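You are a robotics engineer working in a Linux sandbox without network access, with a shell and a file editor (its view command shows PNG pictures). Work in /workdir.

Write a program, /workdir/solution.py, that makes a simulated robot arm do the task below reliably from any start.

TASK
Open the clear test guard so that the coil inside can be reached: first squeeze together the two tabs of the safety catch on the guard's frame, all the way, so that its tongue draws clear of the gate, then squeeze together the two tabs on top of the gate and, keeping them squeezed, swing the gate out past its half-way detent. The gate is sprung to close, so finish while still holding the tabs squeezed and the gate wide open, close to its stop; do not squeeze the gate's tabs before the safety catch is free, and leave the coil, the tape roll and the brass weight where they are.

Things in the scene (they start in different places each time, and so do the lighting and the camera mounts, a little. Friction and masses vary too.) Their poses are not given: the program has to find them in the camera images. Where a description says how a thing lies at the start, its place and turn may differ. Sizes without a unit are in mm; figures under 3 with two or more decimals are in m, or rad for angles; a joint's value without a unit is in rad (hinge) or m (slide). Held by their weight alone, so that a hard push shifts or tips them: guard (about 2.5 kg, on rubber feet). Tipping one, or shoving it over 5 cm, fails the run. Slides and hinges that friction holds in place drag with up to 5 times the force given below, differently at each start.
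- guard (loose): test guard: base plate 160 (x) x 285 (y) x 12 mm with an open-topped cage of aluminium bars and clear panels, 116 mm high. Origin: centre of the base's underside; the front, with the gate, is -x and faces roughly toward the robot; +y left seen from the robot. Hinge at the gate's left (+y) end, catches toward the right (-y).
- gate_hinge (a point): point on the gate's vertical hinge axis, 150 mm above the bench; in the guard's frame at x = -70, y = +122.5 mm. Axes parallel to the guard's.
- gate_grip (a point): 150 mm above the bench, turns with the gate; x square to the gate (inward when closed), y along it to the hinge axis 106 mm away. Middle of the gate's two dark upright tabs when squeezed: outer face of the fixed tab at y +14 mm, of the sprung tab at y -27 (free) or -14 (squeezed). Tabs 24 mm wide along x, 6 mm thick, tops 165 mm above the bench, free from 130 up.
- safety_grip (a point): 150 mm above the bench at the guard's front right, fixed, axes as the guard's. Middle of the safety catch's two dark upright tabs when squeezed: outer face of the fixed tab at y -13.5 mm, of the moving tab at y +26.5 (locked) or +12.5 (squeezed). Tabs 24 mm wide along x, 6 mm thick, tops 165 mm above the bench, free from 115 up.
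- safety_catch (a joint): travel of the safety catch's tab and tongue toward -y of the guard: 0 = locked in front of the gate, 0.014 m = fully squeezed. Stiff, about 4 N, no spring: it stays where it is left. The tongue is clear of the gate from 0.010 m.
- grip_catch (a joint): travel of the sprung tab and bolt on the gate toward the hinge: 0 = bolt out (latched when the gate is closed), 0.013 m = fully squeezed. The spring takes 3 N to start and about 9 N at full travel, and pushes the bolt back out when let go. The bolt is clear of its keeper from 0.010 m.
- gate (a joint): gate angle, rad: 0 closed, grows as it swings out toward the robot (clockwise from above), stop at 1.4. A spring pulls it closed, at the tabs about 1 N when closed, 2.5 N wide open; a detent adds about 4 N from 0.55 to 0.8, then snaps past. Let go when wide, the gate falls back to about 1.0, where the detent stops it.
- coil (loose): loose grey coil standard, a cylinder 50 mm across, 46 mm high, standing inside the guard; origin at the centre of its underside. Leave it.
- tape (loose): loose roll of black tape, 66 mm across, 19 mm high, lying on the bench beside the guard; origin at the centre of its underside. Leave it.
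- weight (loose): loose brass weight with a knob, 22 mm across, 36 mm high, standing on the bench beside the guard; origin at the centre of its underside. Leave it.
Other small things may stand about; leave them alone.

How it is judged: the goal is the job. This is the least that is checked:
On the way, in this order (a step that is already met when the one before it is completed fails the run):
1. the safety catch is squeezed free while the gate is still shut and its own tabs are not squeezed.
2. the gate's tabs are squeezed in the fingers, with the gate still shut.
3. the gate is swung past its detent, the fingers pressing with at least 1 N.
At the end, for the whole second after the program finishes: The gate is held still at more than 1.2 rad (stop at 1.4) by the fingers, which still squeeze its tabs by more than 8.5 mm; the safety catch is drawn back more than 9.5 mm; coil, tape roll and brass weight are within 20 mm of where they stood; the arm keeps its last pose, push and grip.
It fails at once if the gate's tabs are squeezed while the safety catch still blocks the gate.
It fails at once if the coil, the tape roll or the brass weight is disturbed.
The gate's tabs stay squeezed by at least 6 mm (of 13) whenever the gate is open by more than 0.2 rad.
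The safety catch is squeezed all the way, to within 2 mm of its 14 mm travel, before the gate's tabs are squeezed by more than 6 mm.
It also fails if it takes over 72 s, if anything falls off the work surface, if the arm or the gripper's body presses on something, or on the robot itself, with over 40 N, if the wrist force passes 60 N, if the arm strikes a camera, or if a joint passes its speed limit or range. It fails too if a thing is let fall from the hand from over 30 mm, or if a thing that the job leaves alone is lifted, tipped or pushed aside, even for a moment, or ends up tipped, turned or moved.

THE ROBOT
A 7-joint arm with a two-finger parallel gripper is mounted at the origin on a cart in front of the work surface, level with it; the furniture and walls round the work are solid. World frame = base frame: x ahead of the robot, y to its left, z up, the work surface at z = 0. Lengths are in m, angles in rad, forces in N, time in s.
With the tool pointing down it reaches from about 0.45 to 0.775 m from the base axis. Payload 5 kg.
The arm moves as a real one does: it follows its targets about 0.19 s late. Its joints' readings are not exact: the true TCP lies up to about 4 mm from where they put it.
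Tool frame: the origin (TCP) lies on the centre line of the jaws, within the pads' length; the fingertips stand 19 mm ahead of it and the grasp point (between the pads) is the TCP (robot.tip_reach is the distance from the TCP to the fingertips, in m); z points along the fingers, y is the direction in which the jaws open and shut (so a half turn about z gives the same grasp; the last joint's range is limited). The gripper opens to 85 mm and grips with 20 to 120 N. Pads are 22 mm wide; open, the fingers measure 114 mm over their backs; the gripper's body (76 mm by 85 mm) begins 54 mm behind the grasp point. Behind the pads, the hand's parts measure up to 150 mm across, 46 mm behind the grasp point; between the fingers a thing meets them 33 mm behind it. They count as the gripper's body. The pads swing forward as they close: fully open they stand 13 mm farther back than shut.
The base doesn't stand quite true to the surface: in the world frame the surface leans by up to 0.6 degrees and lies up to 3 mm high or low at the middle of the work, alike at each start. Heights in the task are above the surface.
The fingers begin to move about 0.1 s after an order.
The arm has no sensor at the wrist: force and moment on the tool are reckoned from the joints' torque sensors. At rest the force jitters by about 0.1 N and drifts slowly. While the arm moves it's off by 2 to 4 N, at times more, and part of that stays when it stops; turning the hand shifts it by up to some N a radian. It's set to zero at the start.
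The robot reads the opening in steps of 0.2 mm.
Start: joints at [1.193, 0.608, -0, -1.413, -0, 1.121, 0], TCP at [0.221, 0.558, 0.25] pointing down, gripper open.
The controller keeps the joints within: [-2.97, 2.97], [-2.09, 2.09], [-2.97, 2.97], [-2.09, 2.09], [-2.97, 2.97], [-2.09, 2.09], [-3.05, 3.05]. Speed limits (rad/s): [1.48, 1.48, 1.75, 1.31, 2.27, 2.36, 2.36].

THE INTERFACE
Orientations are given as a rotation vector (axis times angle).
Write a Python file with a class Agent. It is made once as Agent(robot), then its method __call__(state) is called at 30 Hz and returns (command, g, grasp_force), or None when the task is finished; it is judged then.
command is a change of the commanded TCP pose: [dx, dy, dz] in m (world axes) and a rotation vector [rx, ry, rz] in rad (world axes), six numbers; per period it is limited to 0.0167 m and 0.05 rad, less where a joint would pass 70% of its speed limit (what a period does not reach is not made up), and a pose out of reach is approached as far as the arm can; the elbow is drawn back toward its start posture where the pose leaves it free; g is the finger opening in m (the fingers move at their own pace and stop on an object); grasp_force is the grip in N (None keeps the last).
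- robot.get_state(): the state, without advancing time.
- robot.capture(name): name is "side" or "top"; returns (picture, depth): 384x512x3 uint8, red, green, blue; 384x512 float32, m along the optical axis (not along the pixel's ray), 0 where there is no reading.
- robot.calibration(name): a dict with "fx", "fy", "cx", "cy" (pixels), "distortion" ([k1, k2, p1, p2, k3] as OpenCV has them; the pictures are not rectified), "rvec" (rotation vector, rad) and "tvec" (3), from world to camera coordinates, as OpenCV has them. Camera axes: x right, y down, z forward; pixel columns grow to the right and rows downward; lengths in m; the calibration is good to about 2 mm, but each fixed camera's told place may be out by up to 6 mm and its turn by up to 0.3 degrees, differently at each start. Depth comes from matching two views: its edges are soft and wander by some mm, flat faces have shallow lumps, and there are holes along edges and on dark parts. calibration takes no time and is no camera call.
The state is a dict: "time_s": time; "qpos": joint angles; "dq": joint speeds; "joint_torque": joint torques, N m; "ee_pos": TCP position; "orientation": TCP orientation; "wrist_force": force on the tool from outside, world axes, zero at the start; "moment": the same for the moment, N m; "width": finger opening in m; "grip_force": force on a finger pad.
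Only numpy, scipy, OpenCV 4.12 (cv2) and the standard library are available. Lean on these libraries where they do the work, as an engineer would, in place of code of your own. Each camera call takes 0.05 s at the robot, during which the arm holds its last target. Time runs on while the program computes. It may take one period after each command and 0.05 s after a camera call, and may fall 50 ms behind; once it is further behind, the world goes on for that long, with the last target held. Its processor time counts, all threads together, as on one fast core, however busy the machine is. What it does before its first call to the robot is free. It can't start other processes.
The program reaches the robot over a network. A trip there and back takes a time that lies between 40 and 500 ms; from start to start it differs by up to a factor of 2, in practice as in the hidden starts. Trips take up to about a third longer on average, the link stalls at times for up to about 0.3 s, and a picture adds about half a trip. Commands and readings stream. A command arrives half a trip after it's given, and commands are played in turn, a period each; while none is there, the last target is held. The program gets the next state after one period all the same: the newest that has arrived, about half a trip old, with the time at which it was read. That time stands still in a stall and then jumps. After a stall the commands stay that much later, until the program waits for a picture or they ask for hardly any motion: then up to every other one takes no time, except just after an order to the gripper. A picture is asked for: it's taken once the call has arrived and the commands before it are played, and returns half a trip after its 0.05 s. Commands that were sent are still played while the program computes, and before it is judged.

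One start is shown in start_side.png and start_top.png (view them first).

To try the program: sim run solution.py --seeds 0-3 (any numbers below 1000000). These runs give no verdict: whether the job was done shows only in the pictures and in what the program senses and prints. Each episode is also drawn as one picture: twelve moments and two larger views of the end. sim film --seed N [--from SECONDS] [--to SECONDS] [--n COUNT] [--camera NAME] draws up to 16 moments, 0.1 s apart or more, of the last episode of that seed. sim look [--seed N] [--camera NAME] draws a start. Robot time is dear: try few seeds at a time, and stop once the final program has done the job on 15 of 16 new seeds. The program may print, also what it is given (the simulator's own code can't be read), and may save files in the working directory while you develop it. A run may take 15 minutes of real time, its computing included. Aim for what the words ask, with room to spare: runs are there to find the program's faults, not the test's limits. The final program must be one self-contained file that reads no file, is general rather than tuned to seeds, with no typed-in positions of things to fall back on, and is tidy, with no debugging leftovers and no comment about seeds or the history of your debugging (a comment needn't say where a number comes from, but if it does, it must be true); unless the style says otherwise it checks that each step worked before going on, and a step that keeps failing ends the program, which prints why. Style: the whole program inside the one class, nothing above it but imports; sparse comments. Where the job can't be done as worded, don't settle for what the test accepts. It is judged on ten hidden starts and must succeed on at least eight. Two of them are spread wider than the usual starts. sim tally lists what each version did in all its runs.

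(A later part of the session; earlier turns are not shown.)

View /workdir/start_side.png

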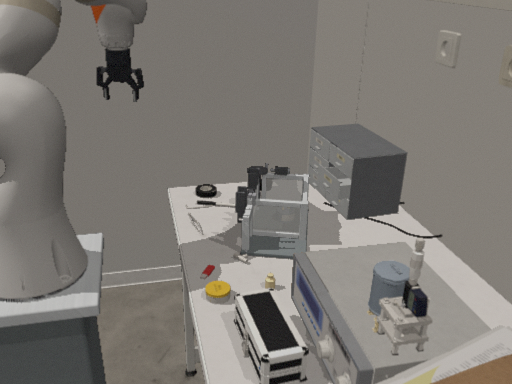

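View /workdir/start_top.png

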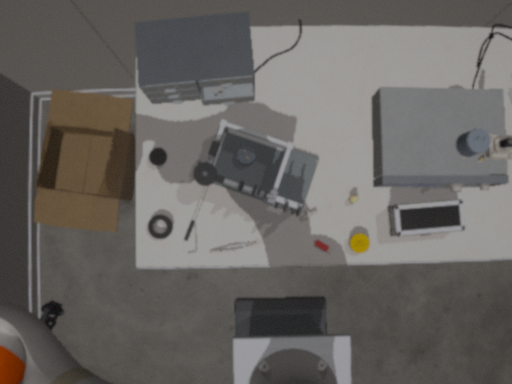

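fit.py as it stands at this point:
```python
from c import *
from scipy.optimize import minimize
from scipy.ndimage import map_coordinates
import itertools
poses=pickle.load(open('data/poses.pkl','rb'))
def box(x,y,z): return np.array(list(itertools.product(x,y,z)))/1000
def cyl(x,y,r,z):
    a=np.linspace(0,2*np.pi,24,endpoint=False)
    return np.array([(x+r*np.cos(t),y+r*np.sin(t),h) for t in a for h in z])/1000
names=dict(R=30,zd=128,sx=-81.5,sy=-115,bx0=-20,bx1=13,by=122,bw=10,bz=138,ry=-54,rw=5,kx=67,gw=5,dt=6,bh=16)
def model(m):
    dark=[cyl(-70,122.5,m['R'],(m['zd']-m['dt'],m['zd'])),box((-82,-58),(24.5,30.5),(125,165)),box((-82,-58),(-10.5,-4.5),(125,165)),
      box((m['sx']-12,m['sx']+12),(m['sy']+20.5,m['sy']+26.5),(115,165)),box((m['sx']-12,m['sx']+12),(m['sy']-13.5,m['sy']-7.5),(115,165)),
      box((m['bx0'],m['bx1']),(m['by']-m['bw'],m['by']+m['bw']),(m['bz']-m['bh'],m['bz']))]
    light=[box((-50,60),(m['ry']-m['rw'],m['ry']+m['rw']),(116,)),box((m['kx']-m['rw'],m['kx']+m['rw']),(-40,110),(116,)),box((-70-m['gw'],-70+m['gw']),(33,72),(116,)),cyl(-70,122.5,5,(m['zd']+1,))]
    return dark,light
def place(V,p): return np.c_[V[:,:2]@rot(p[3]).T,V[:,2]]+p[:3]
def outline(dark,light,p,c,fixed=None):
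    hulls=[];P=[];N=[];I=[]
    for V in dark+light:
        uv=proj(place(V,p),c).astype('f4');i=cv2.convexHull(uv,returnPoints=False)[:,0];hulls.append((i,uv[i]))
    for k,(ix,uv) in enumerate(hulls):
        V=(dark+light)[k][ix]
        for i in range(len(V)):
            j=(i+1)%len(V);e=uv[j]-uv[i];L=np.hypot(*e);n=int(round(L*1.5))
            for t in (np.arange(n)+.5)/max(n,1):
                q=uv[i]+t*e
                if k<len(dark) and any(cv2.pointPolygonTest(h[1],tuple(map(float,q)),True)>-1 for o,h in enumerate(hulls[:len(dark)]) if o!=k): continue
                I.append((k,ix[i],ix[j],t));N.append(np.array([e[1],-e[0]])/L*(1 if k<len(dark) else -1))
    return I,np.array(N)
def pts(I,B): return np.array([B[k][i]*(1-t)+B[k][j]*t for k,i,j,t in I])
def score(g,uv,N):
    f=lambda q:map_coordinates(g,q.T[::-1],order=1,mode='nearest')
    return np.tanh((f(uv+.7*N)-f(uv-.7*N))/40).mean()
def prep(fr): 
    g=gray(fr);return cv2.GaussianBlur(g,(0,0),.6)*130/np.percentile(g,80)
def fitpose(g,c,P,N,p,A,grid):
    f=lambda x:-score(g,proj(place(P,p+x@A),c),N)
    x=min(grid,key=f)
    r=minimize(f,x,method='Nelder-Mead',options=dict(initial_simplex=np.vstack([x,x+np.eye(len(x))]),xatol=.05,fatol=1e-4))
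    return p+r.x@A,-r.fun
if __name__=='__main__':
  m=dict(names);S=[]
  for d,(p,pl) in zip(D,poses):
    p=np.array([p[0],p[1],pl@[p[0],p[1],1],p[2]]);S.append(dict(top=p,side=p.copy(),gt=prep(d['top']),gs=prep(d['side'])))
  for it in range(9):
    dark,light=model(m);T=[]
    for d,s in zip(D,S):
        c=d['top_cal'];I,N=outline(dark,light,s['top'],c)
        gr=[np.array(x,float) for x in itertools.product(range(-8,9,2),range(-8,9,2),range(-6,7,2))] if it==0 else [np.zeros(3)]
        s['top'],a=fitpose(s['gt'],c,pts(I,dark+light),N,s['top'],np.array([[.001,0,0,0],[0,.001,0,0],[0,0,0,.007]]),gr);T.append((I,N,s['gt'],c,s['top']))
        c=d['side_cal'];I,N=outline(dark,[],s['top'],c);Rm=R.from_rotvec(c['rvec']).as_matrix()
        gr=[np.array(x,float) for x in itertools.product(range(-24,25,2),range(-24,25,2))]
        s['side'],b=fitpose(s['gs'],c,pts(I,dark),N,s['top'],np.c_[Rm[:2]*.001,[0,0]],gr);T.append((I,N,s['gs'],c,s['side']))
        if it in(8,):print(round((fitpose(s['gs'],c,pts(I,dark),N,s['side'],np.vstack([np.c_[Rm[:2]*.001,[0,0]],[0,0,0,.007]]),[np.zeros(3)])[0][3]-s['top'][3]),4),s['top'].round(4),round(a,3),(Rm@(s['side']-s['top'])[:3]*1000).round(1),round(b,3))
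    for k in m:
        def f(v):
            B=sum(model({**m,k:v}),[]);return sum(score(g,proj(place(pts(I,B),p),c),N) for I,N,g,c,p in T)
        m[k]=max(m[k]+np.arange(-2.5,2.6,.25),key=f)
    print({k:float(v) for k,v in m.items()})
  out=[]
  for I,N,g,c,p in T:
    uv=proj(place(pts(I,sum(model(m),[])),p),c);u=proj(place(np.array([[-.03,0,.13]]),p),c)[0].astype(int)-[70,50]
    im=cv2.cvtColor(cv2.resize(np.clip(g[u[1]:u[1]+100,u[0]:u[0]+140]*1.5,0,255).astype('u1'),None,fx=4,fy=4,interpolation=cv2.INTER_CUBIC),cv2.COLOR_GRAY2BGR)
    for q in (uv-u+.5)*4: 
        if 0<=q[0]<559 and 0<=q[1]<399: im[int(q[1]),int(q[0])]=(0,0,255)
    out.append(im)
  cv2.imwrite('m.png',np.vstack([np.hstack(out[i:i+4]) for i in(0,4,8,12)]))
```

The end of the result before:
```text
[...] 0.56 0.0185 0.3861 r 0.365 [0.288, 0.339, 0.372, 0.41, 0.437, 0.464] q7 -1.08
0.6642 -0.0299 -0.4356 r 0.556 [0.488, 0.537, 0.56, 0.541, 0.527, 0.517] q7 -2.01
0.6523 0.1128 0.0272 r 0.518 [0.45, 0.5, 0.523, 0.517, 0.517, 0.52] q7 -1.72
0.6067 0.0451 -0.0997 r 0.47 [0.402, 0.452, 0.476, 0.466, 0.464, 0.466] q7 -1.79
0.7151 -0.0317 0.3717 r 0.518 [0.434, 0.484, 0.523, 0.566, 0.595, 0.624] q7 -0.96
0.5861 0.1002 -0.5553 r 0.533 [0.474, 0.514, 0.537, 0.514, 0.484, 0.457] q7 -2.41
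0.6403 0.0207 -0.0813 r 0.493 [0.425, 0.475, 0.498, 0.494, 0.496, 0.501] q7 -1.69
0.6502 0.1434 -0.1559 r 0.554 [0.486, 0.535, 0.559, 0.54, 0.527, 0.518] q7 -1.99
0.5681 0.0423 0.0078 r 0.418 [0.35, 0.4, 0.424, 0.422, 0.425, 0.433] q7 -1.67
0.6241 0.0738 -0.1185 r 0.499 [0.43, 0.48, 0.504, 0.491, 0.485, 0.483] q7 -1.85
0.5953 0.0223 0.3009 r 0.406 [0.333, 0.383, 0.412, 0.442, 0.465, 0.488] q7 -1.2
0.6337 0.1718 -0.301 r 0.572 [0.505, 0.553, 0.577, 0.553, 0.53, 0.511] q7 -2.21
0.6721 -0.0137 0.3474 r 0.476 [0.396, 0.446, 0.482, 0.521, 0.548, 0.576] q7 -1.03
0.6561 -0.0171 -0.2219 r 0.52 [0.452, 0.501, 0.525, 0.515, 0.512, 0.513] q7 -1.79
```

```bash
cd /workdir; cat > solution.py <<'E'
import itertools

import cv2
import numpy as np
from scipy.ndimage import map_coordinates
from scipy.optimize import minimize
from scipy.spatial.transform import Rotation


class Agent:
    """Finds the guard by sight and touch, frees its safety catch and holds its gate open."""

    RATE = 30
    # In the guard's frame. face: middle of the fixed tab's outer face, at grip height;
    # side: the way that face looks along y; free, shut: widths over both tabs.
    SAFETY = dict(name="safety catch", face=np.array([-0.0815, -0.1292, 0.154]), side=-1, free=0.040, shut=0.026)
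    GATE = dict(name="gate catch", face=np.array([-0.070, 0.0305, 0.157]), side=1, free=0.041, shut=0.028)
    HINGE = np.array([-0.070, 0.1225, 0.0])
    WIDE_OPEN = 1.35
    UP = np.array([0.0, 0.0, 1.0])

    def __init__(self, robot):
        self.robot = robot
        self.state = robot.get_state()
        self.home = self.pos, self.rot = self.measured()
        self.opening, self.grip = 0.085, 40.0
        self.origin = self.covariance = self.yaw = None
        self.steps = self.job()

    def __call__(self, state):
        self.state = state
        try:
            return next(self.steps, None)
        except RuntimeError as why:
            print("Stopped:", why)
            return None

    # The job

    def job(self):
        yield from self.retry(self.reach_safety, self.go_home)
        yield from self.squeeze(self.SAFETY)
        yield from self.retry(self.reach_gate, self.let_go)
        yield from self.squeeze(self.GATE)
        yield from self.retry(self.open_gate, self.close_gate)

    @staticmethod
    def retry(step, recover):
        try:
            yield from step()
        except RuntimeError as why:
            print("Trying again:", why)
            yield from recover()
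            yield from step()

    @staticmethod
    def require(condition, why):
        if not condition:
            raise RuntimeError(why)

    def reach_safety(self):
        self.find_guard()
        guard_shift = self.side_shift("guard", [self.place(part) for part in self.guard_parts()[0]])
        rot = self.hand(self.yaw)
        yield from self.goto(self.grip_point(self.SAFETY, self.SAFETY["free"], rot) + 0.10 * self.UP, rot)

        # Hand and guard seen by the same camera: its error and the arm's drop out.
        dark, light = ([self.pos + rot.apply(part) for part in parts] for parts in self.hand_parts())
        self.correct(self.across_side_view(), guard_shift - self.side_shift("hand", dark, light), 0.001)
        yield from self.goto(self.grip_point(self.SAFETY, self.SAFETY["free"], rot), rot, speed=0.06)
        yield from self.feel(self.SAFETY, 0.026)

    def reach_gate(self):
        yield from self.let_go()
        rot = self.hand(self.yaw, self.lean())
        self.opening = 0.060
        yield from self.move(self.grip_point(self.GATE, self.GATE["free"], rot) + 0.045 * self.UP, rot, speed=0.12)
        yield from self.goto(self.grip_point(self.GATE, self.GATE["free"], rot), rot, speed=0.04)
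        yield from self.feel(self.GATE, 0.008)

    def feel(self, catch, clearance):
        """Close the fingers gently until one touches a tab, and centre the hand on the tabs."""
        self.opening = catch["free"] + clearance
        yield from self.wait(2.0, lambda: self.state["width"] < self.opening + 0.0005)
        while self.state["grip_force"] < 0.2:
            self.require(self.state["width"] > catch["free"] - 0.004, f"the fingers missed the {catch['name']}")
            # The order never leads the reading by much, so a slow link cannot build up force.
            self.opening = min(self.opening, max(self.opening - 0.005 / self.RATE, self.state["width"] - 0.0022))
            yield self.command()
        gap = max(self.state["width"] - catch["free"], 0.0) / 2
        yield from self.wait(0.5)
        along = self.turn(self.yaw).apply([0, 1, 0])
        pushed = np.sign(along @ (self.measured()[0] - self.pos))
        expected = self.grip_point(catch, catch["free"], self.rot)
        self.correct(along[None], [along @ (self.pos - expected) + pushed * gap], 0.0002)
        self.opening = self.state["width"] + 0.002
        yield from self.move(self.grip_point(catch, catch["free"], self.rot), self.rot, speed=0.015)

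    def squeeze(self, catch):
        """Close the tabs while the hand shifts, so that one finger stays on the fixed tab."""
        self.opening = catch["free"] + 0.002
        yield from self.wait(0.6)
        for width in np.linspace(self.opening, catch["shut"], 3 * self.RATE):
            self.opening = width
            yield self.command(self.grip_point(catch, min(width, catch["free"]), self.rot))
        self.opening = catch["shut"] - 0.010
        for self.grip in (40.0, 70.0):
            yield from self.relax()
            if self.squeezed(catch):
                return
        raise RuntimeError(f"the {catch['name']} is not squeezed: fingers {1000 * self.state['width']:.1f} mm apart")

    def squeezed(self, catch, slack=0.001):
        return -0.003 < self.state["width"] - catch["shut"] < slack and self.state["grip_force"] > 10

    def open_gate(self):
        yield from self.swing(self.WIDE_OPEN)
        yield from self.wait(1.2)
        angle = self.gate_angle(self.measured()[1])
        self.require(self.squeezed(self.GATE) and angle > self.WIDE_OPEN - 0.03, "the gate is not held wide open")
        print(f"Holding the gate open at {angle:.2f} rad.")

    def close_gate(self):
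        self.require(self.squeezed(self.GATE, 0.006), "the gate's tabs were lost")
        self.grip = 70.0
        yield from self.swing(0.0, max_force=30.0)
        yield from self.relax()

    def swing(self, goal, max_force=16.0):
        """Turn the hand about the hinge, giving way in radius and height."""
        hinge = self.place(self.HINGE)
        arm, rot = self.pos - hinge, self.rot
        travel = goal - self.gate_angle(rot)
        force = np.array(self.state["wrist_force"])
        for s in self.ramp(1.0 + abs(travel) / 0.25):
            self.require(self.squeezed(self.GATE, 0.003), "the gate's tabs slipped")
            self.require(np.linalg.norm(self.state["wrist_force"] - force) < max_force, "the gate resists")
            seen = self.measured()[0] - hinge
            arm[:2] *= 1 + 0.06 * (np.hypot(*seen[:2]) / np.hypot(*arm[:2]) - 1)
            arm[2] += 0.06 * (seen[2] - arm[2])
            turn = self.turn(-s * travel)
            yield self.command(hinge + turn.apply(arm), turn * rot)

    def let_go(self):
        if self.opening < 0.052:
            self.opening = 0.052
            yield from self.wait(2.0, lambda: self.state["width"] > 0.046)
            self.require(self.state["width"] > 0.046, "the fingers do not open")
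        clear = max(self.pos[2], self.origin[2] + 0.205)
        yield from self.move(np.r_[self.pos[:2], clear], self.rot, speed=0.08, max_force=np.inf)

    def go_home(self):
        if self.pos is not self.home[0] and self.origin is not None:
            self.opening = 0.085
            yield from self.let_go()
            yield from self.goto(*self.home)

    # Geometry

    @staticmethod
    def turn(yaw):
        return Rotation.from_rotvec([0, 0, yaw])

    def place(self, points):
        return self.origin + self.turn(self.yaw).apply(points)

    @staticmethod
    def hand(yaw, lean=0.0):
        return Rotation.from_euler("ZYX", [yaw, lean, np.pi])

    def gate_angle(self, rot):
        jaws = self.turn(-self.yaw).apply(rot.apply([0, -1, 0]))
        return np.arctan2(jaws[0], jaws[1])

    def grip_point(self, catch, width, rot):
        """TCP for pads that lie on the tabs at this width; the pads swing back as they open."""
        setback = 0.057 - np.sqrt(0.0572 ** 2 - (width / 2 - 0.005) ** 2)
        return self.place(catch["face"] - [0, catch["side"] * width / 2, 0]) + rot.apply([0, 0, setback])

    def lean(self):
        """Least lean about the jaws' axis that keeps the elbow off its limit through the swing."""
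        shoulder, hand_length, least_span = 0.36 * self.UP, 0.28, 0.425
        turns = Rotation.from_rotvec(np.outer(np.linspace(0, -self.WIDE_OPEN, 20), self.UP))
        hinge = self.place(self.HINGE)

        def span(lean):
            rot = self.hand(self.yaw, lean)
            wrist = self.grip_point(self.GATE, self.GATE["shut"], rot) - rot.apply([0, 0, hand_length])
            return min(np.linalg.norm(hinge + turns.apply(wrist - hinge) - shoulder, axis=1).min(), least_span)

        return max(sorted(np.linspace(-0.8, 0.8, 33), key=abs), key=span)

    def correct(self, axes, offsets, sigma):
        """Kalman update of the guard's place from offsets measured along the given axes."""
        gain = self.covariance @ axes.T @ np.linalg.inv(axes @ self.covariance @ axes.T + sigma ** 2 * np.eye(len(axes)))
        self.origin = self.origin + gain @ offsets
        self.covariance = self.covariance - gain @ axes @ self.covariance + 0.0005 ** 2 * axes.T @ axes

    # Motion

    def measured(self):
        return np.array(self.state["ee_pos"]), Rotation.from_rotvec(self.state["orientation"])

    def command(self, pos=None, rot=None):
        pos = self.pos if pos is None else pos
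        rot = self.rot if rot is None else rot
        step = np.r_[pos - self.pos, (rot * self.rot.inv()).as_rotvec()]
        self.pos, self.rot = pos, rot
        return step, self.opening, self.grip

    def ramp(self, seconds):
        return (1 - np.cos(np.linspace(0, np.pi, int(seconds * self.RATE) + 2)[1:])) / 2

    def wait(self, seconds, done=lambda: False):
        for _ in range(round(seconds * self.RATE)):
            if done():
                return
            yield self.command()

    def move(self, pos, rot, speed, max_force=14.0):
        start, start_rot = self.pos, self.rot
        twist = (rot * start_rot.inv()).as_rotvec()
        force = np.array(self.state["wrist_force"])
        for s in self.ramp(0.3 + max(np.linalg.norm(pos - start) / speed, np.linalg.norm(twist) / 0.5)):
            self.require(np.linalg.norm(self.state["wrist_force"] - force) < max_force, "the hand ran into something")
            yield self.command(start + s * (pos - start), Rotation.from_rotvec(s * twist) * start_rot)

    def arrived(self):
        pos, rot = self.measured()
        return np.linalg.norm(pos - self.pos) < 0.00015 and (rot * self.rot.inv()).magnitude() < 0.002

    def goto(self, pos, rot, speed=0.22):
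        for _ in range(2):
            yield from self.move(pos, rot, speed)
            yield from self.wait(2.0, self.arrived)
            if self.arrived():
                return
            self.require(self.state["grip_force"] < 0.2, "a finger landed on something")
            self.pos, self.rot = self.measured()
        raise RuntimeError("the hand does not reach its goal")

    def relax(self):
        """Let the target drift to where the tabs hold the hand, which unloads the guard."""
        yield from self.wait(0.7)
        for _ in range(self.RATE):
            yield self.command(self.pos + 0.1 * (self.measured()[0] - self.pos))

    # Vision

    @staticmethod
    def box(xs, ys, zs):
        return np.array(list(itertools.product(xs, ys, zs))) / 1000

    @staticmethod
    def cylinder(x, y, radius, zs):
        angles = np.linspace(0, 2 * np.pi, 24, endpoint=False)
        return np.array([(x + radius * np.cos(a), y + radius * np.sin(a), z) for a in angles for z in zs]) / 1000

    def guard_parts(self):
        """Dark parts (hinge disc, detent block, tabs) and light parts (hinge pin, top bars), given in mm."""
        dark = [self.cylinder(-70, 122.5, 30, (121, 127.5)),
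                self.box((-20, 13), (113, 132.5), (120, 137)),
                self.box((-82, -58), (24.5, 30.5), (125, 165)),
                self.box((-82, -58), (-10.5, -4.5), (125, 165)),
                self.box((-93.5, -69.5), (-95.2, -89.2), (115, 165)),
                self.box((-93.5, -69.5), (-129.2, -123.2), (115, 165))]
        light = [self.cylinder(-70, 122.5, 5, (128.5,)),
                 self.box((-50, 60), (-59.3, -49.3), (116,)),
                 self.box((62.3, 72.3), (-40, 110), (116,)),
                 self.box((-75.2, -64.8), (33, 72), (116,))]
        return dark, light

    def hand_parts(self):
        """Dark parts (body, open pads) and light parts (flange), given in mm in the tool frame."""
        dark = [self.cylinder(0, 0, 37, (-152, -110)),
                self.box((-10.5, 10.5), (42, 53.5), (-25, 6)),
                self.box((-10.5, 10.5), (-53.5, -42), (-25, 6))]
        return dark, [self.cylinder(0, 0, 30, (-166, -151))]

    def camera(self, name):
        cam = dict(self.robot.calibration(name))
        cam["K"] = np.array([[cam["fx"], 0, cam["cx"]], [0, cam["fy"], cam["cy"]], [0, 0, 1]])
        cam["R"] = Rotation.from_rotvec(cam["rvec"]).as_matrix()
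        return cam

    @staticmethod
    def project(cam, points):
        return cv2.projectPoints(points, cam["rvec"], cam["tvec"], cam["K"], cam["distortion"])[0][:, 0]

    def find_guard(self):
        cam = self.camera("top")
        picture, depth = self.robot.capture("top")
        self.find_cage(cam, depth)

        def moved(points, x):
            return self.origin + self.turn(0.007 * x[2]).apply(points - self.origin) + [x[0] / 1000, x[1] / 1000, 0]

        for spans in ((10, 10, 6), (0, 0, 0)):
            dark, light = ([self.place(part) for part in parts] for parts in self.guard_parts())
            x, contrast = self.align(cam, picture, dark, light, moved, spans)
            self.origin, self.yaw = moved(self.origin, x), self.yaw + 0.007 * x[2]
        self.require(contrast > 0.18, "the top camera does not show the guard")
        self.covariance = np.diag([0.005, 0.005, 0.010]) ** 2

    def find_cage(self, cam, depth):
        """Rough pose: match the cage's top bars to a map of all that stands as high as they do."""
        rows, cols = np.nonzero(depth)
        rays = cv2.undistortPoints(np.c_[cols, rows].astype(float)[:, None], cam["K"], cam["distortion"])[:, 0]
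        cloud = (np.c_[rays, np.ones(len(rays))] * depth[rows, cols, None] - cam["tvec"]) @ cam["R"]
        cell, half, corner = 0.004, 50, np.array([0.2, -0.6])
        tall = cloud[(cloud[:, 2] > 0.085) & (cloud[:, 2] < 0.175)]
        grid = np.histogram2d(*((tall[:, :2] - corner) / cell + 0.5).T, bins=(np.arange(240), np.arange(320)))[0]
        grid = cv2.GaussianBlur((grid > 0).astype(np.float32), (0, 0), 1)
        bars = np.array([(-70, -130, 0), (-70, 122.5, 0), (67, 122.5, 0), (67, -54, 0), (-70, -54, 0)]) / 1000
        matches = []
        for yaw in np.arange(-1.3, 1.31, 0.04):
            line = (16 * (self.turn(yaw).apply(bars)[:, 1::-1] / cell + half)).round().astype(np.int32)
            bar, near, far = (cv2.polylines(np.zeros((2 * half + 1,) * 2, np.float32), [line], False, 1, width, shift=4)
                              for width in (2, 8, 16))
            stencil = bar / bar.sum() - (far - near) / (far - near).sum()
            _, match, _, (col, row) = cv2.minMaxLoc(cv2.matchTemplate(grid, stencil, cv2.TM_CCORR))
            matches.append((match, yaw, *(corner + cell * (np.array([row, col]) + half))))
        match, yaw, x, y = max(matches)
        self.require(match > 0.4, "the guard's cage is not in the depth picture")
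        self.origin, self.yaw = np.array([x, y, 0.0]), yaw

    def across_side_view(self):
        """Two unit axes square to the side camera's line of sight to the gate's tabs."""
        cam = self.camera("side")
        sight = self.place(self.GATE["face"]) + cam["tvec"] @ cam["R"]
        axes = np.array([np.cross(sight, self.UP), np.cross(sight, np.cross(sight, self.UP))])
        return axes / np.linalg.norm(axes, axis=1, keepdims=True)

    def side_shift(self, name, dark, light=()):
        """How far the parts appear from their expected place in the side camera."""
        axes = self.across_side_view() / 1000
        x, contrast = self.align(self.camera("side"), self.robot.capture("side")[0], dark, light,
                                 lambda points, x: points + x @ axes, (26, 26))
        self.require(contrast > 0.2, f"the side camera does not show the {name}")
        return x / 1000

    def outline(self, cam, dark, light):
        """Points on the outlines of convex parts, with picture normals from dark to light."""
        parts = [*dark, *light]
        pixels = [self.project(cam, part).astype(np.float32) for part in parts]
        orders = [cv2.convexHull(uv, returnPoints=False)[:, 0] for uv in pixels]
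        hulls = [uv[order] for uv, order in zip(pixels, orders)][:len(dark)]
        points, normals = [], []
        for k, (part, uv, order) in enumerate(zip(parts, pixels, orders)):
            sign, others = (1, hulls[:k] + hulls[k + 1:]) if k < len(dark) else (-1, [])
            for a, b in zip(order, np.roll(order, -1)):
                edge = uv[b] - uv[a]
                length = np.hypot(*edge)
                count = round(1.5 * length)
                for t in (np.arange(count) + 0.5) / max(count, 1):
                    if all(cv2.pointPolygonTest(hull, (uv[a] + t * edge).tolist(), True) < -1 for hull in others):
                        points.append(part[a] + t * (part[b] - part[a]))
                        normals.append(sign * np.array([edge[1], -edge[0]]) / length)
        return np.array(points), np.array(normals)

    def align(self, cam, picture, dark, light, moved, spans):
        """The small x for which moved(outline, x) lies best on the picture's edges, and the contrast there."""
        grey = cv2.GaussianBlur(picture.astype(np.float32).mean(2), (0, 0), 0.6)
        grey /= np.percentile(grey, 80)
        points, normals = self.outline(cam, dark, light)
        base, units = self.project(cam, points), np.eye(len(spans))
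        slopes = np.stack([self.project(cam, moved(points, unit)) - base for unit in units], -1)

        def cost(x):
            bright, dim = (map_coordinates(grey, (base + slopes @ x + s * normals).T[::-1], order=1, mode="nearest")
                           for s in (0.7, -0.7))
            return -np.tanh((bright - dim) / 0.3).mean()

        start = min(map(np.array, itertools.product(*(np.arange(-s, s + 1, 2.0) for s in spans))), key=cost)
        best = minimize(cost, start, method="Nelder-Mead",
                        options=dict(initial_simplex=np.vstack([start, start + units]), xatol=0.05))
        return best.x, -best.fun
E
cat > wrap.txt <<'E'


import pickle, time
Core = Agent
class Agent(Core):
    def __init__(s, robot):
        s.log=[];s.tag='start';s.notes=[];s.pics=[]
        super().__init__(robot)
    def __call__(s, st):
        r=super().__call__(st)
        g=s.steps;names=[]
        while g is not None and hasattr(g,'gi_code'):
            names.append(g.gi_code.co_name);g=g.gi_yieldfrom
        s.log.append((dict(st),s.pos.copy(),s.rot.as_rotvec(),s.opening,'/'.join(n for n in names if n not in('job','retry'))))
        if r is None:
            end=[s.robot.capture('side')[0],s.robot.capture('top')[0]]
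            name='data/r_%d.pkl'%(time.time()*1000);print(name)
            pickle.dump(dict(log=s.log,origin=s.origin,yaw=s.yaw,end=end,first=s.first,pics=s.pics,cal={n:s.camera(n) for n in('side','top')}),open(name,'wb'))
        return r
    def find_guard(s):
        super().find_guard();s.first=s.origin.copy();print('guard',s.origin.round(4),round(s.yaw,3))
    def align(s,*a):
        x,c=super().align(*a);print('align',x.round(1),round(c,2),end='; ');s.pics.append((a[1],x));return x,c
    def correct(s,*a):
        o=s.origin;super().correct(*a);print('corr',(s.turn(-s.yaw).apply(s.origin-o)*1000).round(1))
    def lean(s):
        l=super().lean();print('lean',round(l,2));return l
E
cat solution.py wrap.txt > dev.py; sim run dev.py --seeds 0-1
```

```text
seed 0: ran (42.78 s, 0.19 s of it while the program computed)
  peaks (forces smoothed over 0.04 s; joint_speed as a share of its limit): {'wrist_N': 11.08, 'joint_speed': 0.37}
  printed:
    align [-2.4  0.7  1.5] 0.4; align [0. 0. 0.] 0.4; guard [ 0.6776 -0.0033  0.    ] 0.071
    align [-3.9  6.9] 0.52; align [-2.2  0.5] 0.43; corr [-1.8 -0.  -6.6]
    corr [-1.6 -4.2  1.9]
    lean 0.0
    corr [ 0.1  1.4 -0.1]
    Holding the gate open at 1.35 rad.
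    data/r_1799222169007.pkl
seed 1: ran (43.05 s, 0.19 s of it while the program computed)
  peaks (forces smoothed over 0.04 s; joint_speed as a share of its limit): {'wrist_N': 11.73, 'joint_speed': 0.36}
  printed:
    align [-4.5  0.8  0.6] 0.35; align [0. 0. 0.] 0.35; guard [0.5835 0.0848 0.    ] 0.544
    align [11.2 11.7] 0.55; align [3.2 0.7] 0.45; corr [  4.8  -6.3 -11.3]
    corr [-5.9 -6.7  3.8]
    lean 0.15
    corr [ 0.2  1.5 -0.1]
    Holding the gate open at 1.35 rad.
    data/r_1799222170452.pkl
seed 0 drawn, picture: /workdir/pics/film_28_0.png
seed 1 drawn, picture: /workdir/pics/film_28_1.png
2 run
```

View /workdir/pics/film_28_1.png

```bash
cd /workdir; cat > lg.py <<'E'
import pickle,sys,numpy as np
from scipy.spatial.transform import Rotation as R
np.set_printoptions(precision=1,suppress=True,linewidth=200)
e=pickle.load(open(sys.argv[1],'rb'));last=None
for i,(st,p,r,g,tag) in enumerate(e['log']):
    ro=R.from_rotvec(st['orientation']);y=ro.apply([0,-1,0]);T=R.from_rotvec([0,0,np.arctan2(-y[0],y[1])]).inv()
    if tag!=last or (i%8==0 and ('squeeze' in tag or 'open_gate' in tag or 'let_go' in tag or st['grip_force']>0)): print('%.2f'%st['time_s'],tag,T.apply(st['ee_pos']-p)*1000,'g %.1f w %.1f gf %.1f'%(g*1000,st['width']*1000,st['grip_force']),'F',T.apply(st['wrist_force']),'M',T.apply(st['moment']),'a %.2f q4 %.2f'%(e['yaw']+T.as_rotvec()[2],st['qpos'][3]))
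    last=tag
E
python3 lg.py data/r_1799222170452.pkl
```

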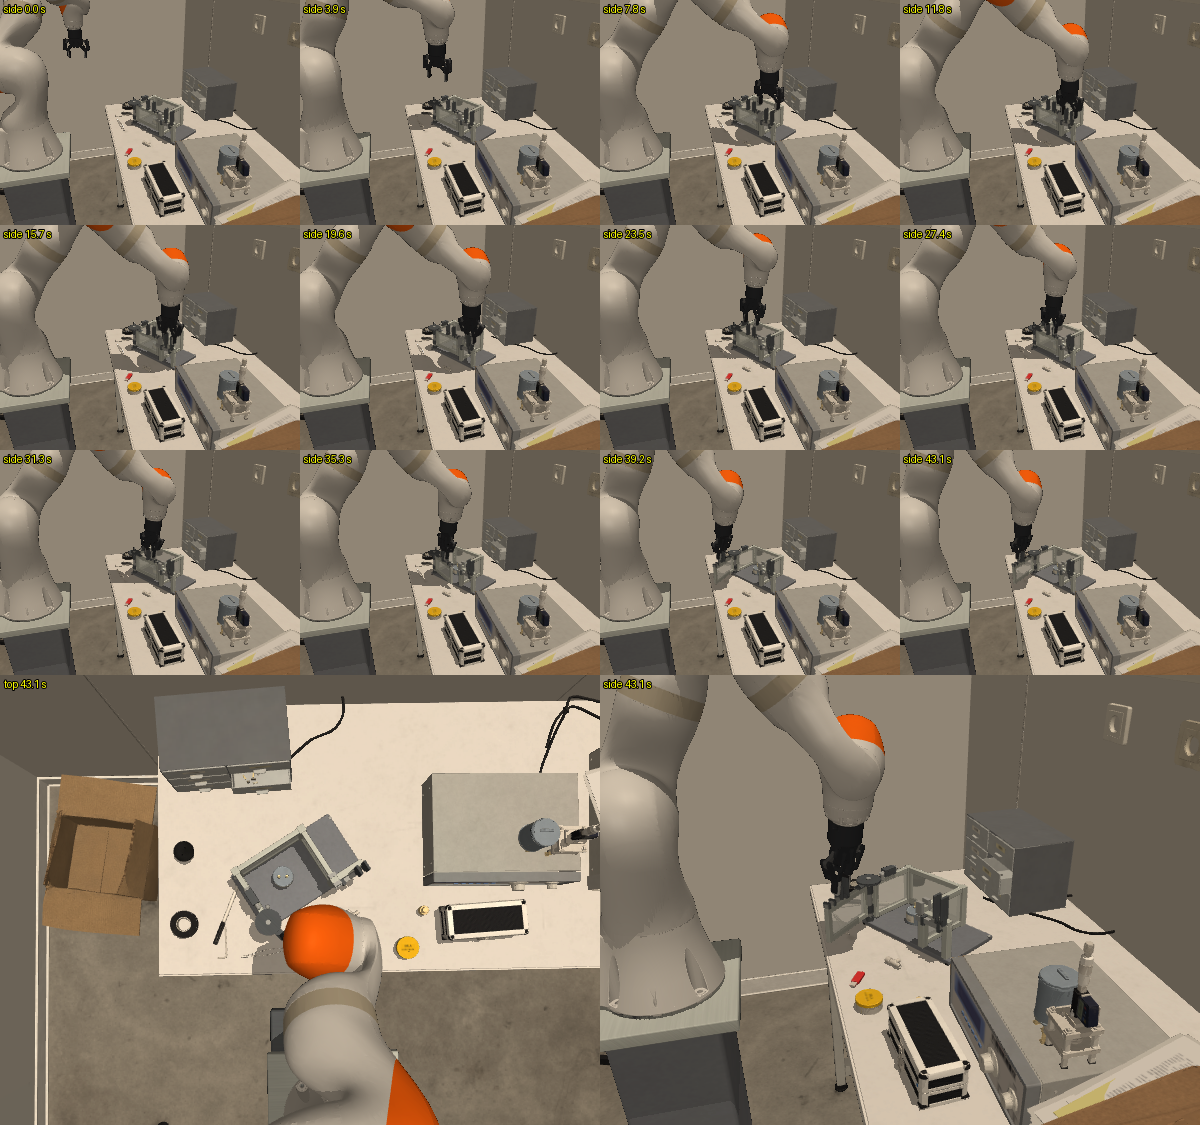

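```text
0.00 reach_safety/goto/move [ 0.1  0.1 -0. ] g 85.0 w 85.4 gf 0.0 F [0. 0. 0.] M [-0. -0.  0.] a -0.65 q4 -1.41
4.58 reach_safety/goto/wait [ 2.7 40.2 -0.1] g 85.0 w 84.9 gf 0.0 F [-0.8  1.2 -0.6] M [0.  0.1 0.1] a -0.04 q4 -1.58
5.34 reach_safety/goto/move [0.  0.1 0.1] g 85.0 w 84.9 gf 0.0 F [-0.3  1.8  1.4] M [ 0.  -0.1  0.1] a -0.00 q4 -1.51
8.07 reach_safety/goto/wait [-0.8  1.  18.4] g 85.0 w 84.9 gf 0.0 F [-0.2  0.5  2.3] M [-0.  -0.2  0. ] a 0.00 q4 -1.56
8.82 reach_safety/feel/wait [-0.   0.   0.1] g 66.0 w 84.9 gf 0.0 F [-1.2  1.   2.2] M [-0.  -0.1  0.1] a 0.00 q4 -1.56
9.49 reach_safety/feel [0. 0. 0.] g 65.8 w 66.0 gf 0.0 F [-1.2  1.2  2.2] M [-0.  -0.1  0.1] a 0.00 q4 -1.56
12.94 reach_safety/feel/wait [-0.  0. -0.] g 51.6 w 53.5 gf 0.3 F [-1.2  0.6  2.6] M [-0.1 -0.1  0.1] a 0.00 q4 -1.56
13.07 reach_safety/feel/wait [ 0.  -0.2  0.1] g 51.6 w 53.1 gf 1.6 F [-1.9 -1.8  4.6] M [-0.8  0.   0. ] a 0.00 q4 -1.56
13.39 reach_safety/feel/wait [ 0.  -0.6  0.3] g 51.6 w 51.8 gf 3.3 F [-2.9 -5.8  7. ] M [-1.6  0.2  0. ] a 0.00 q4 -1.56
13.46 reach_safety/feel/move [ 0.  -0.7  0.3] g 53.8 w 51.8 gf 3.5 F [-2.7 -6.   7.1] M [-1.6  0.2  0.1] a 0.00 q4 -1.56
13.64 reach_safety/feel/move [ 0.8  0.2 -0.2] g 53.8 w 51.8 gf 3.6 F [-2.8 -6.   7.2] M [-1.6  0.2  0.1] a 0.00 q4 -1.56
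13.92 reach_safety/feel/move [ 3.1  2.9 -1.7] g 53.8 w 51.8 gf 3.5 F [-2.7 -5.9  7.1] M [-1.6  0.2  0.1] a 0.00 q4 -1.56
14.40 squeeze/wait [ 3.8  4.4 -2.5] g 42.0 w 53.8 gf 0.0 F [-1.   1.7  1.5] M [ 0.  -0.1  0.1] a -0.00 q4 -1.56
14.43 squeeze/wait [ 3.5  4.  -2.3] g 42.0 w 53.8 gf 0.0 F [-0.8  1.8  1. ] M [ 0.  -0.1  0.1] a 0.00 q4 -1.56
14.72 squeeze/wait [ 1.1  1.2 -0.7] g 42.0 w 53.8 gf 0.0 F [-0.2  1.9  0.9] M [ 0.  -0.1  0.2] a 0.00 q4 -1.56
14.98 squeeze/wait [ 0.1  0.1 -0. ] g 42.0 w 42.1 gf 0.0 F [-0.2  2.3  0.7] M [ 0.  -0.   0.2] a 0.00 q4 -1.56
15.03 squeeze [ 0.1  0.1 -0. ] g 42.0 w 41.9 gf 0.0 F [-0.3  2.2  0.6] M [ 0.  -0.   0.2] a 0.00 q4 -1.56
15.26 squeeze [ 0.  0. -0.] g 40.7 w 41.9 gf 0.0 F [-0.3  2.2  0.6] M [ 0.  -0.   0.2] a 0.00 q4 -1.56
15.46 squeeze [ 0.   0.4 -0.1] g 39.3 w 41.9 gf 0.0 F [-0.3  2.2  0.6] M [ 0.  -0.   0.2] a 0.00 q4 -1.56
15.78 squeeze [ 0.   1.1 -0.3] g 37.9 w 40.4 gf 0.0 F [-0.3  2.2  0.5] M [ 0.  -0.   0.2] a -0.00 q4 -1.56
16.06 squeeze [-0.   1.4 -0.3] g 36.4 w 39.1 gf 2.9 F [-1.2  1.1  1.4] M [-0.3  0.1  0.2] a 0.00 q4 -1.56
16.33 squeeze [-0.   1.4 -0.3] g 35.0 w 37.8 gf 8.1 F [-2.   1.1  2.6] M [-0.4  0.2  0.2] a 0.00 q4 -1.56
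16.55 squeeze [-0.   1.5 -0.3] g 33.6 w 36.5 gf 7.7 F [-2.2  1.4  2. ] M [-0.3  0.1  0.2] a 0.00 q4 -1.56
16.81 squeeze [-0.   1.6 -0.3] g 32.1 w 35.3 gf 8.0 F [-2.5  1.   2.4] M [-0.3  0.2  0.2] a 0.00 q4 -1.56
17.12 squeeze [-0.   1.5 -0.3] g 30.7 w 33.5 gf 7.8 F [-2.5  1.4  1.8] M [-0.2  0.1  0.2] a 0.00 q4 -1.55
17.40 squeeze [-0.   1.4 -0.2] g 29.2 w 32.0 gf 7.6 F [-2.2  1.9  1.6] M [-0.2  0.1  0.2] a 0.00 q4 -1.55
17.66 squeeze [-0.   1.5 -0.2] g 27.8 w 30.7 gf 7.8 F [-2.4  1.7  1.3] M [-0.2  0.1  0.2] a 0.00 q4 -1.55
17.91 squeeze [-0.   1.5 -0.2] g 26.4 w 29.2 gf 8.2 F [-2.   1.6  1.7] M [-0.3  0.1  0.3] a 0.00 q4 -1.55
18.03 squeeze/relax/wait [-0.   1.4 -0.2] g 16.0 w 28.6 gf 7.7 F [-2.   2.4  1.1] M [-0.1  0.   0.3] a 0.00 q4 -1.55
18.18 squeeze/relax/wait [-0.   1.  -0.1] g 16.0 w 27.9 gf 8.0 F [-2.1  1.4  1.5] M [-0.3  0.   0.3] a 0.00 q4 -1.55
18.41 squeeze/relax/wait [-0.   0.4 -0. ] g 16.0 w 26.7 gf 8.2 F [-2.4  1.2  1.6] M [-0.3  0.1  0.2] a 0.00 q4 -1.55
18.71 squeeze/relax [-0.1 -0.4  0.2] g 16.0 w 23.9 gf 39.9 F [-3.  -3.7  4.5] M [-0.4  0.2  0.3] a 0.00 q4 -1.54
18.99 squeeze/relax [-0.  -0.2  0.1] g 16.0 w 23.9 gf 39.8 F [-2.9 -3.6  4.5] M [-0.4  0.2  0.3] a 0.00 q4 -1.54
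19.26 squeeze/relax [-0.  -0.1  0. ] g 16.0 w 23.9 gf 39.4 F [-2.8 -2.9  3.9] M [-0.3  0.1  0.3] a 0.00 q4 -1.54
19.48 squeeze/relax [-0.  -0.1  0. ] g 16.0 w 23.9 gf 39.1 F [-2.3 -1.8  2.9] M [-0.   0.   0.3] a 0.00 q4 -1.54
19.73 reach_gate/let_go/wait [-0.  -0.1  0. ] g 52.0 w 23.9 gf 39.2 F [-2.  -0.8  2.2] M [ 0.1 -0.1  0.3] a 0.00 q4 -1.54
19.80 reach_gate/let_go/wait [-0.  -0.1  0. ] g 52.0 w 23.9 gf 39.2 F [-1.9 -0.7  2.1] M [ 0.2 -0.1  0.3] a 0.00 q4 -1.54
20.02 reach_gate/let_go/wait [-0.  -0.1  0. ] g 52.0 w 23.9 gf 39.2 F [-1.8 -0.2  1.7] M [ 0.2 -0.1  0.3] a 0.00 q4 -1.54
20.29 reach_gate/let_go/move [ 0.   0.  -0.2] g 52.0 w 47.1 gf 0.0 F [-2.   2.2  1.1] M [ 0.  -0.   0.1] a -0.00 q4 -1.54
20.33 reach_gate/let_go/move [ 0.   0.  -0.6] g 52.0 w 51.6 gf 0.0 F [-2.   2.2  1.1] M [ 0.  -0.   0.1] a -0.00 q4 -1.54
20.59 reach_gate/let_go/move [ -0.   -0.  -13.6] g 52.0 w 52.0 gf 0.0 F [-2.   2.1  1.1] M [ 0.  -0.   0.1] a 0.00 q4 -1.54
20.87 reach_gate/let_go/move [ -0.    0.  -34.1] g 52.0 w 52.0 gf 0.0 F [-2.1  1.7 -0.1] M [0.  0.  0.1] a 0.00 q4 -1.54
21.12 reach_gate/let_go/move [ -0.    0.  -37.6] g 52.0 w 52.0 gf 0.0 F [-1.9  0.2 -0.7] M [ 0.   0.1 -0. ] a -0.00 q4 -1.54
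21.25 reach_gate/move [  0.   -0.2 -29.8] g 60.0 w 52.0 gf 0.0 F [-0.9  0.1 -1.6] M [ 0.   0.1 -0. ] a 0.00 q4 -1.53
22.62 reach_gate/goto/move [ -3.8 -45.2   1.8] g 60.0 w 60.0 gf 0.0 F [-0.8  1.2  0.9] M [ 0.  -0.1  0.1] a -0.00 q4 -1.57
24.07 reach_gate/goto/wait [ 0.   0.  14.1] g 60.0 w 60.0 gf 0.0 F [-0.2  0.9  0.2] M [ 0.  -0.2  0.1] a -0.00 q4 -1.61
24.70 reach_gate/feel/wait [ 0.  -0.   0.1] g 49.0 w 60.0 gf 0.0 F [-0.2  1.8  1. ] M [ 0.  -0.2  0.1] a -0.00 q4 -1.61
25.21 reach_gate/feel [0. 0. 0.] g 48.8 w 49.2 gf 0.0 F [-0.2  1.7  1. ] M [ 0.  -0.2  0.1] a -0.00 q4 -1.61
26.66 reach_gate/feel/wait [0. 0. 0.] g 42.8 w 44.5 gf 0.6 F [-0.1  2.6  1.8] M [ 0.3 -0.2  0.1] a -0.00 q4 -1.61
26.67 reach_gate/feel/wait [0. 0. 0.] g 42.8 w 44.5 gf 0.7 F [-0.2  2.9  1.9] M [ 0.3 -0.2  0.1] a 0.00 q4 -1.61
26.99 reach_gate/feel/wait [0.  0.3 0.1] g 42.8 w 43.4 gf 3.3 F [-0.7  7.9  5.9] M [ 1.4 -0.  -0. ] a -0.00 q4 -1.61
27.16 reach_gate/feel/move [0.  0.5 0.1] g 44.8 w 42.8 gf 4.3 F [-0.9  9.7  7.6] M [ 1.8  0.1 -0.1] a -0.00 q4 -1.61
27.25 reach_gate/feel/move [-0.   0.2  0.1] g 44.8 w 42.8 gf 4.3 F [-1.   9.8  7.7] M [ 1.8  0.1 -0.1] a -0.00 q4 -1.61
27.53 reach_gate/feel/move [-0.1 -1.   0.2] g 44.8 w 42.8 gf 4.3 F [-1.   9.8  7.6] M [ 1.8  0.1 -0.1] a -0.00 q4 -1.61
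27.57 squeeze/wait [-0.2 -1.   0.2] g 43.0 w 42.8 gf 4.3 F [-1.1  9.8  7.6] M [ 1.8  0.1 -0.1] a -0.00 q4 -1.61
27.76 squeeze/wait [-0.1 -1.4  0.2] g 43.0 w 44.7 gf 0.0 F [-0.4  1.2  0.8] M [ 0.  -0.2  0.1] a -0.00 q4 -1.61
28.05 squeeze/wait [-0.  -0.5  0. ] g 43.0 w 44.7 gf 0.0 F [0.  1.2 0.6] M [ 0.  -0.2  0.1] a 0.00 q4 -1.61
28.19 squeeze [-0.  -0.1  0. ] g 43.0 w 43.0 gf 0.0 F [0.2 1.1 0.5] M [ 0.  -0.2  0.1] a 0.00 q4 -1.61
28.33 squeeze [-0. -0.  0.] g 42.3 w 43.0 gf 0.0 F [0.2 0.8 0.3] M [ 0.  -0.2  0.1] a 0.00 q4 -1.61
28.57 squeeze [-0. -0. -0.] g 41.0 w 43.0 gf 0.0 F [0.1 0.8 0.5] M [ 0.  -0.2  0.1] a 0.00 q4 -1.61
28.84 squeeze [-0.  -0.7 -0.2] g 39.6 w 42.6 gf 0.0 F [0.1 0.8 0.4] M [ 0.  -0.2  0.1] a 0.00 q4 -1.61
29.11 squeeze [-0.  -1.3 -0.3] g 38.3 w 41.3 gf 1.9 F [0.1 2.7 2. ] M [ 0.4 -0.1  0.1] a -0.00 q4 -1.61
29.38 squeeze [-0.  -1.4 -0.4] g 36.9 w 40.0 gf 5.1 F [-0.3  4.6  3.4] M [ 0.7 -0.   0. ] a -0.00 q4 -1.62
29.64 squeeze [-0.  -1.4 -0.4] g 35.6 w 38.7 gf 5.8 F [-0.2  4.6  3.4] M [ 0.7 -0.  -0. ] a -0.00 q4 -1.62
29.93 squeeze [-0.1 -1.4 -0.3] g 34.2 w 37.2 gf 6.5 F [-0.4  4.3  2.7] M [ 0.7 -0.  -0. ] a -0.00 q4 -1.62
30.20 squeeze [-0.  -1.4 -0.3] g 32.9 w 35.9 gf 7.0 F [-0.5  4.4  2.4] M [ 0.7 -0.  -0. ] a -0.00 q4 -1.62
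30.47 squeeze [-0.  -1.4 -0.3] g 31.5 w 34.4 gf 7.5 F [0.1 4.5 2. ] M [ 0.7 -0.  -0. ] a -0.00 q4 -1.62
30.69 squeeze [-0.  -1.5 -0.3] g 30.2 w 33.3 gf 7.6 F [0.1 4.  1.6] M [ 0.5 -0.   0. ] a -0.00 q4 -1.62
30.99 squeeze [-0.1 -1.4 -0.3] g 28.8 w 31.8 gf 8.2 F [0.3 3.5 1.3] M [ 0.5 -0.1  0. ] a -0.00 q4 -1.62
31.18 squeeze/relax/wait [-0.  -1.4 -0.3] g 18.0 w 31.0 gf 8.8 F [0.3 4.  1.2] M [ 0.5 -0.   0. ] a -0.00 q4 -1.62
31.22 squeeze/relax/wait [-0.1 -1.3 -0.2] g 18.0 w 30.7 gf 8.8 F [0.2 4.  1.1] M [ 0.5 -0.   0. ] a -0.00 q4 -1.62
31.46 squeeze/relax/wait [-0.  -0.7 -0.1] g 18.0 w 29.5 gf 9.1 F [-0.   3.2  1. ] M [ 0.4 -0.1 -0. ] a -0.00 q4 -1.62
31.78 squeeze/relax/wait [0.  0.3 0.1] g 18.0 w 26.9 gf 39.0 F [-1.1  7.1  4.2] M [ 0.5  0.2 -0. ] a -0.00 q4 -1.62
31.88 squeeze/relax [0.  0.3 0.1] g 18.0 w 26.9 gf 39.0 F [-1.3  6.8  3.6] M [ 0.5  0.2 -0. ] a -0.00 q4 -1.62
32.06 squeeze/relax [0.  0.2 0. ] g 18.0 w 26.9 gf 39.0 F [-1.1  6.5  3.5] M [ 0.5  0.2 -0. ] a -0.00 q4 -1.62
32.30 squeeze/relax [0.  0.1 0. ] g 18.0 w 26.9 gf 39.0 F [-1.2  6.5  3.5] M [ 0.5  0.2 -0. ] a -0.00 q4 -1.62
32.53 squeeze/relax [0.  0.1 0. ] g 18.0 w 26.9 gf 39.0 F [-1.2  5.5  2.9] M [0.2 0.2 0. ] a -0.00 q4 -1.62
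32.83 squeeze/relax [0. 0. 0.] g 18.0 w 26.9 gf 39.1 F [-1.2  4.3  2.3] M [-0.   0.1  0.1] a -0.00 q4 -1.62
32.86 open_gate/swing [0. 0. 0.] g 18.0 w 26.9 gf 39.1 F [-1.3  4.2  2.2] M [-0.   0.1  0.1] a -0.00 q4 -1.62
33.11 open_gate/swing [0.6 0.  0. ] g 18.0 w 26.9 gf 39.1 F [-1.2  3.7  1.9] M [-0.1  0.1  0.1] a -0.00 q4 -1.62
33.40 open_gate/swing [2.4 0.  0. ] g 18.0 w 26.9 gf 39.1 F [-1.2  3.2  1.4] M [-0.2  0.1  0.1] a 0.00 q4 -1.62
33.62 open_gate/swing [ 4.9 -0.1  0. ] g 18.0 w 26.9 gf 39.2 F [-0.8  3.6  0.8] M [-0.2 -0.   0.1] a 0.00 q4 -1.62
33.92 open_gate/swing [ 7.  -0.2  0. ] g 18.0 w 26.9 gf 39.2 F [-0.6  3.2  0. ] M [-0.4 -0.   0.2] a 0.02 q4 -1.63
34.15 open_gate/swing [10.  -0.5 -0. ] g 18.0 w 26.9 gf 39.2 F [ 0.2  2.6 -0.5] M [-0.4 -0.1  0.2] a 0.04 q4 -1.63
34.43 open_gate/swing [12.1 -0.7 -0. ] g 18.0 w 26.9 gf 39.3 F [-0.7  2.4 -0.1] M [-0.4 -0.2  0.1] a 0.08 q4 -1.65
34.72 open_gate/swing [13.7 -0.9 -0. ] g 18.0 w 26.9 gf 39.3 F [-0.7  2.6 -1.3] M [-0.3 -0.2  0.1] a 0.13 q4 -1.66
34.99 open_gate/swing [15.2 -1.  -0. ] g 18.0 w 26.9 gf 39.4 F [-0.4  2.6 -2.2] M [-0.2 -0.3  0.1] a 0.19 q4 -1.68
35.24 open_gate/swing [17.1 -1.3 -0.1] g 18.0 w 26.9 gf 39.5 F [-0.8  4.  -3. ] M [-0.1 -0.4  0.2] a 0.25 q4 -1.70
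35.52 open_gate/swing [18.  -1.5 -0.1] g 18.0 w 26.9 gf 39.5 F [-1.3  3.5 -4.6] M [-0.  -0.3  0.1] a 0.32 q4 -1.72
35.79 open_gate/swing [18.5 -1.6 -0.1] g 18.0 w 26.9 gf 39.6 F [-2.2  4.1 -4.9] M [ 0.1 -0.4  0.1] a 0.40 q4 -1.74
36.04 open_gate/swing [20.1 -1.9 -0.1] g 18.0 w 26.9 gf 39.7 F [-2.   4.2 -5.2] M [ 0.2 -0.5  0.1] a 0.48 q4 -1.77
36.32 open_gate/swing [20.4 -1.9 -0.1] g 18.0 w 26.7 gf 39.7 F [-3.   4.6 -7.4] M [ 0.3 -0.4  0.1] a 0.56 q4 -1.80
36.58 open_gate/swing [20.7 -1.9 -0.1] g 18.0 w 26.7 gf 40.0 F [  0.4   5.  -11.3] M [ 0.7 -0.9  0.3] a 0.65 q4 -1.83
36.82 open_gate/swing [21.  -2.1 -0.1] g 18.0 w 26.7 gf 39.9 F [ -1.2   4.2 -10.8] M [ 0.6 -0.7  0.2] a 0.72 q4 -1.85
37.10 open_gate/swing [19.5 -1.8 -0.1] g 18.0 w 26.7 gf 39.9 F [-3.1  3.2 -9.6] M [ 0.6 -0.5  0.1] a 0.82 q4 -1.88
37.38 open_gate/swing [17.8 -1.5 -0.1] g 18.0 w 26.7 gf 39.9 F [ -3.8   3.7 -10.9] M [ 0.6 -0.2  0.2] a 0.91 q4 -1.91
37.65 open_gate/swing [16.3 -1.3 -0.1] g 18.0 w 26.7 gf 39.9 F [ -4.4   2.5 -10.2] M [ 0.6 -0.   0.1] a 0.99 q4 -1.94
37.92 open_gate/swing [14.6 -1.  -0.1] g 18.0 w 26.7 gf 40.0 F [ -4.3   4.2 -10.8] M [ 0.8 -0.3  0.3] a 1.06 q4 -1.97
38.19 open_gate/swing [12.7 -0.7 -0.1] g 18.0 w 26.7 gf 39.9 F [ -4.    4.2 -10.8] M [ 0.9 -0.3  0.3] a 1.13 q4 -1.99
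38.44 open_gate/swing [10.9 -0.5 -0.1] g 18.0 w 26.7 gf 39.9 F [ -2.3   3.  -11.2] M [ 0.9 -0.3  0.3] a 1.19 q4 -2.00
38.73 open_gate/swing [ 8.2 -0.3 -0.1] g 18.0 w 26.7 gf 39.8 F [-3.8  3.5 -9.4] M [ 0.9 -0.3  0.3] a 1.24 q4 -2.02
38.92 open_gate/swing [ 6.9 -0.2 -0.1] g 18.0 w 26.7 gf 39.8 F [-3.8  3.6 -9.5] M [ 1.  -0.3  0.3] a 1.28 q4 -2.03
39.24 open_gate/swing [ 3.4 -0.  -0.1] g 18.0 w 26.7 gf 39.8 F [-4.9  3.5 -8.7] M [ 1.  -0.2  0.3] a 1.32 q4 -2.04
39.29 open_gate/wait [ 3.  -0.  -0.1] g 18.0 w 26.7 gf 39.8 F [-4.6  3.4 -8.8] M [ 1.  -0.2  0.3] a 1.32 q4 -2.04
39.48 open_gate/wait [ 2.2  0.  -0.1] g 18.0 w 26.7 gf 39.8 F [-5.   3.1 -8.5] M [ 1.  -0.2  0.3] a 1.33 q4 -2.04
39.79 open_gate/wait [ 0.5  0.1 -0.1] g 18.0 w 26.7 gf 39.8 F [-5.1  2.9 -8.5] M [ 1.  -0.1  0.3] a 1.34 q4 -2.05
40.05 open_gate/wait [-0.1  0.1 -0.1] g 18.0 w 26.7 gf 39.7 F [-5.4  2.  -7.9] M [ 0.9 -0.1  0.3] a 1.35 q4 -2.05
40.33 open_gate/wait [-0.1  0.  -0.1] g 18.0 w 26.7 gf 39.7 F [-5.3  1.2 -7.6] M [ 0.7 -0.2  0.3] a 1.35 q4 -2.05
40.52  [-0.1  0.  -0.1] g 18.0 w 26.7 gf 39.7 F [-5.3  1.2 -7.5] M [ 0.7 -0.1  0.3] a 1.35 q4 -2.05
```

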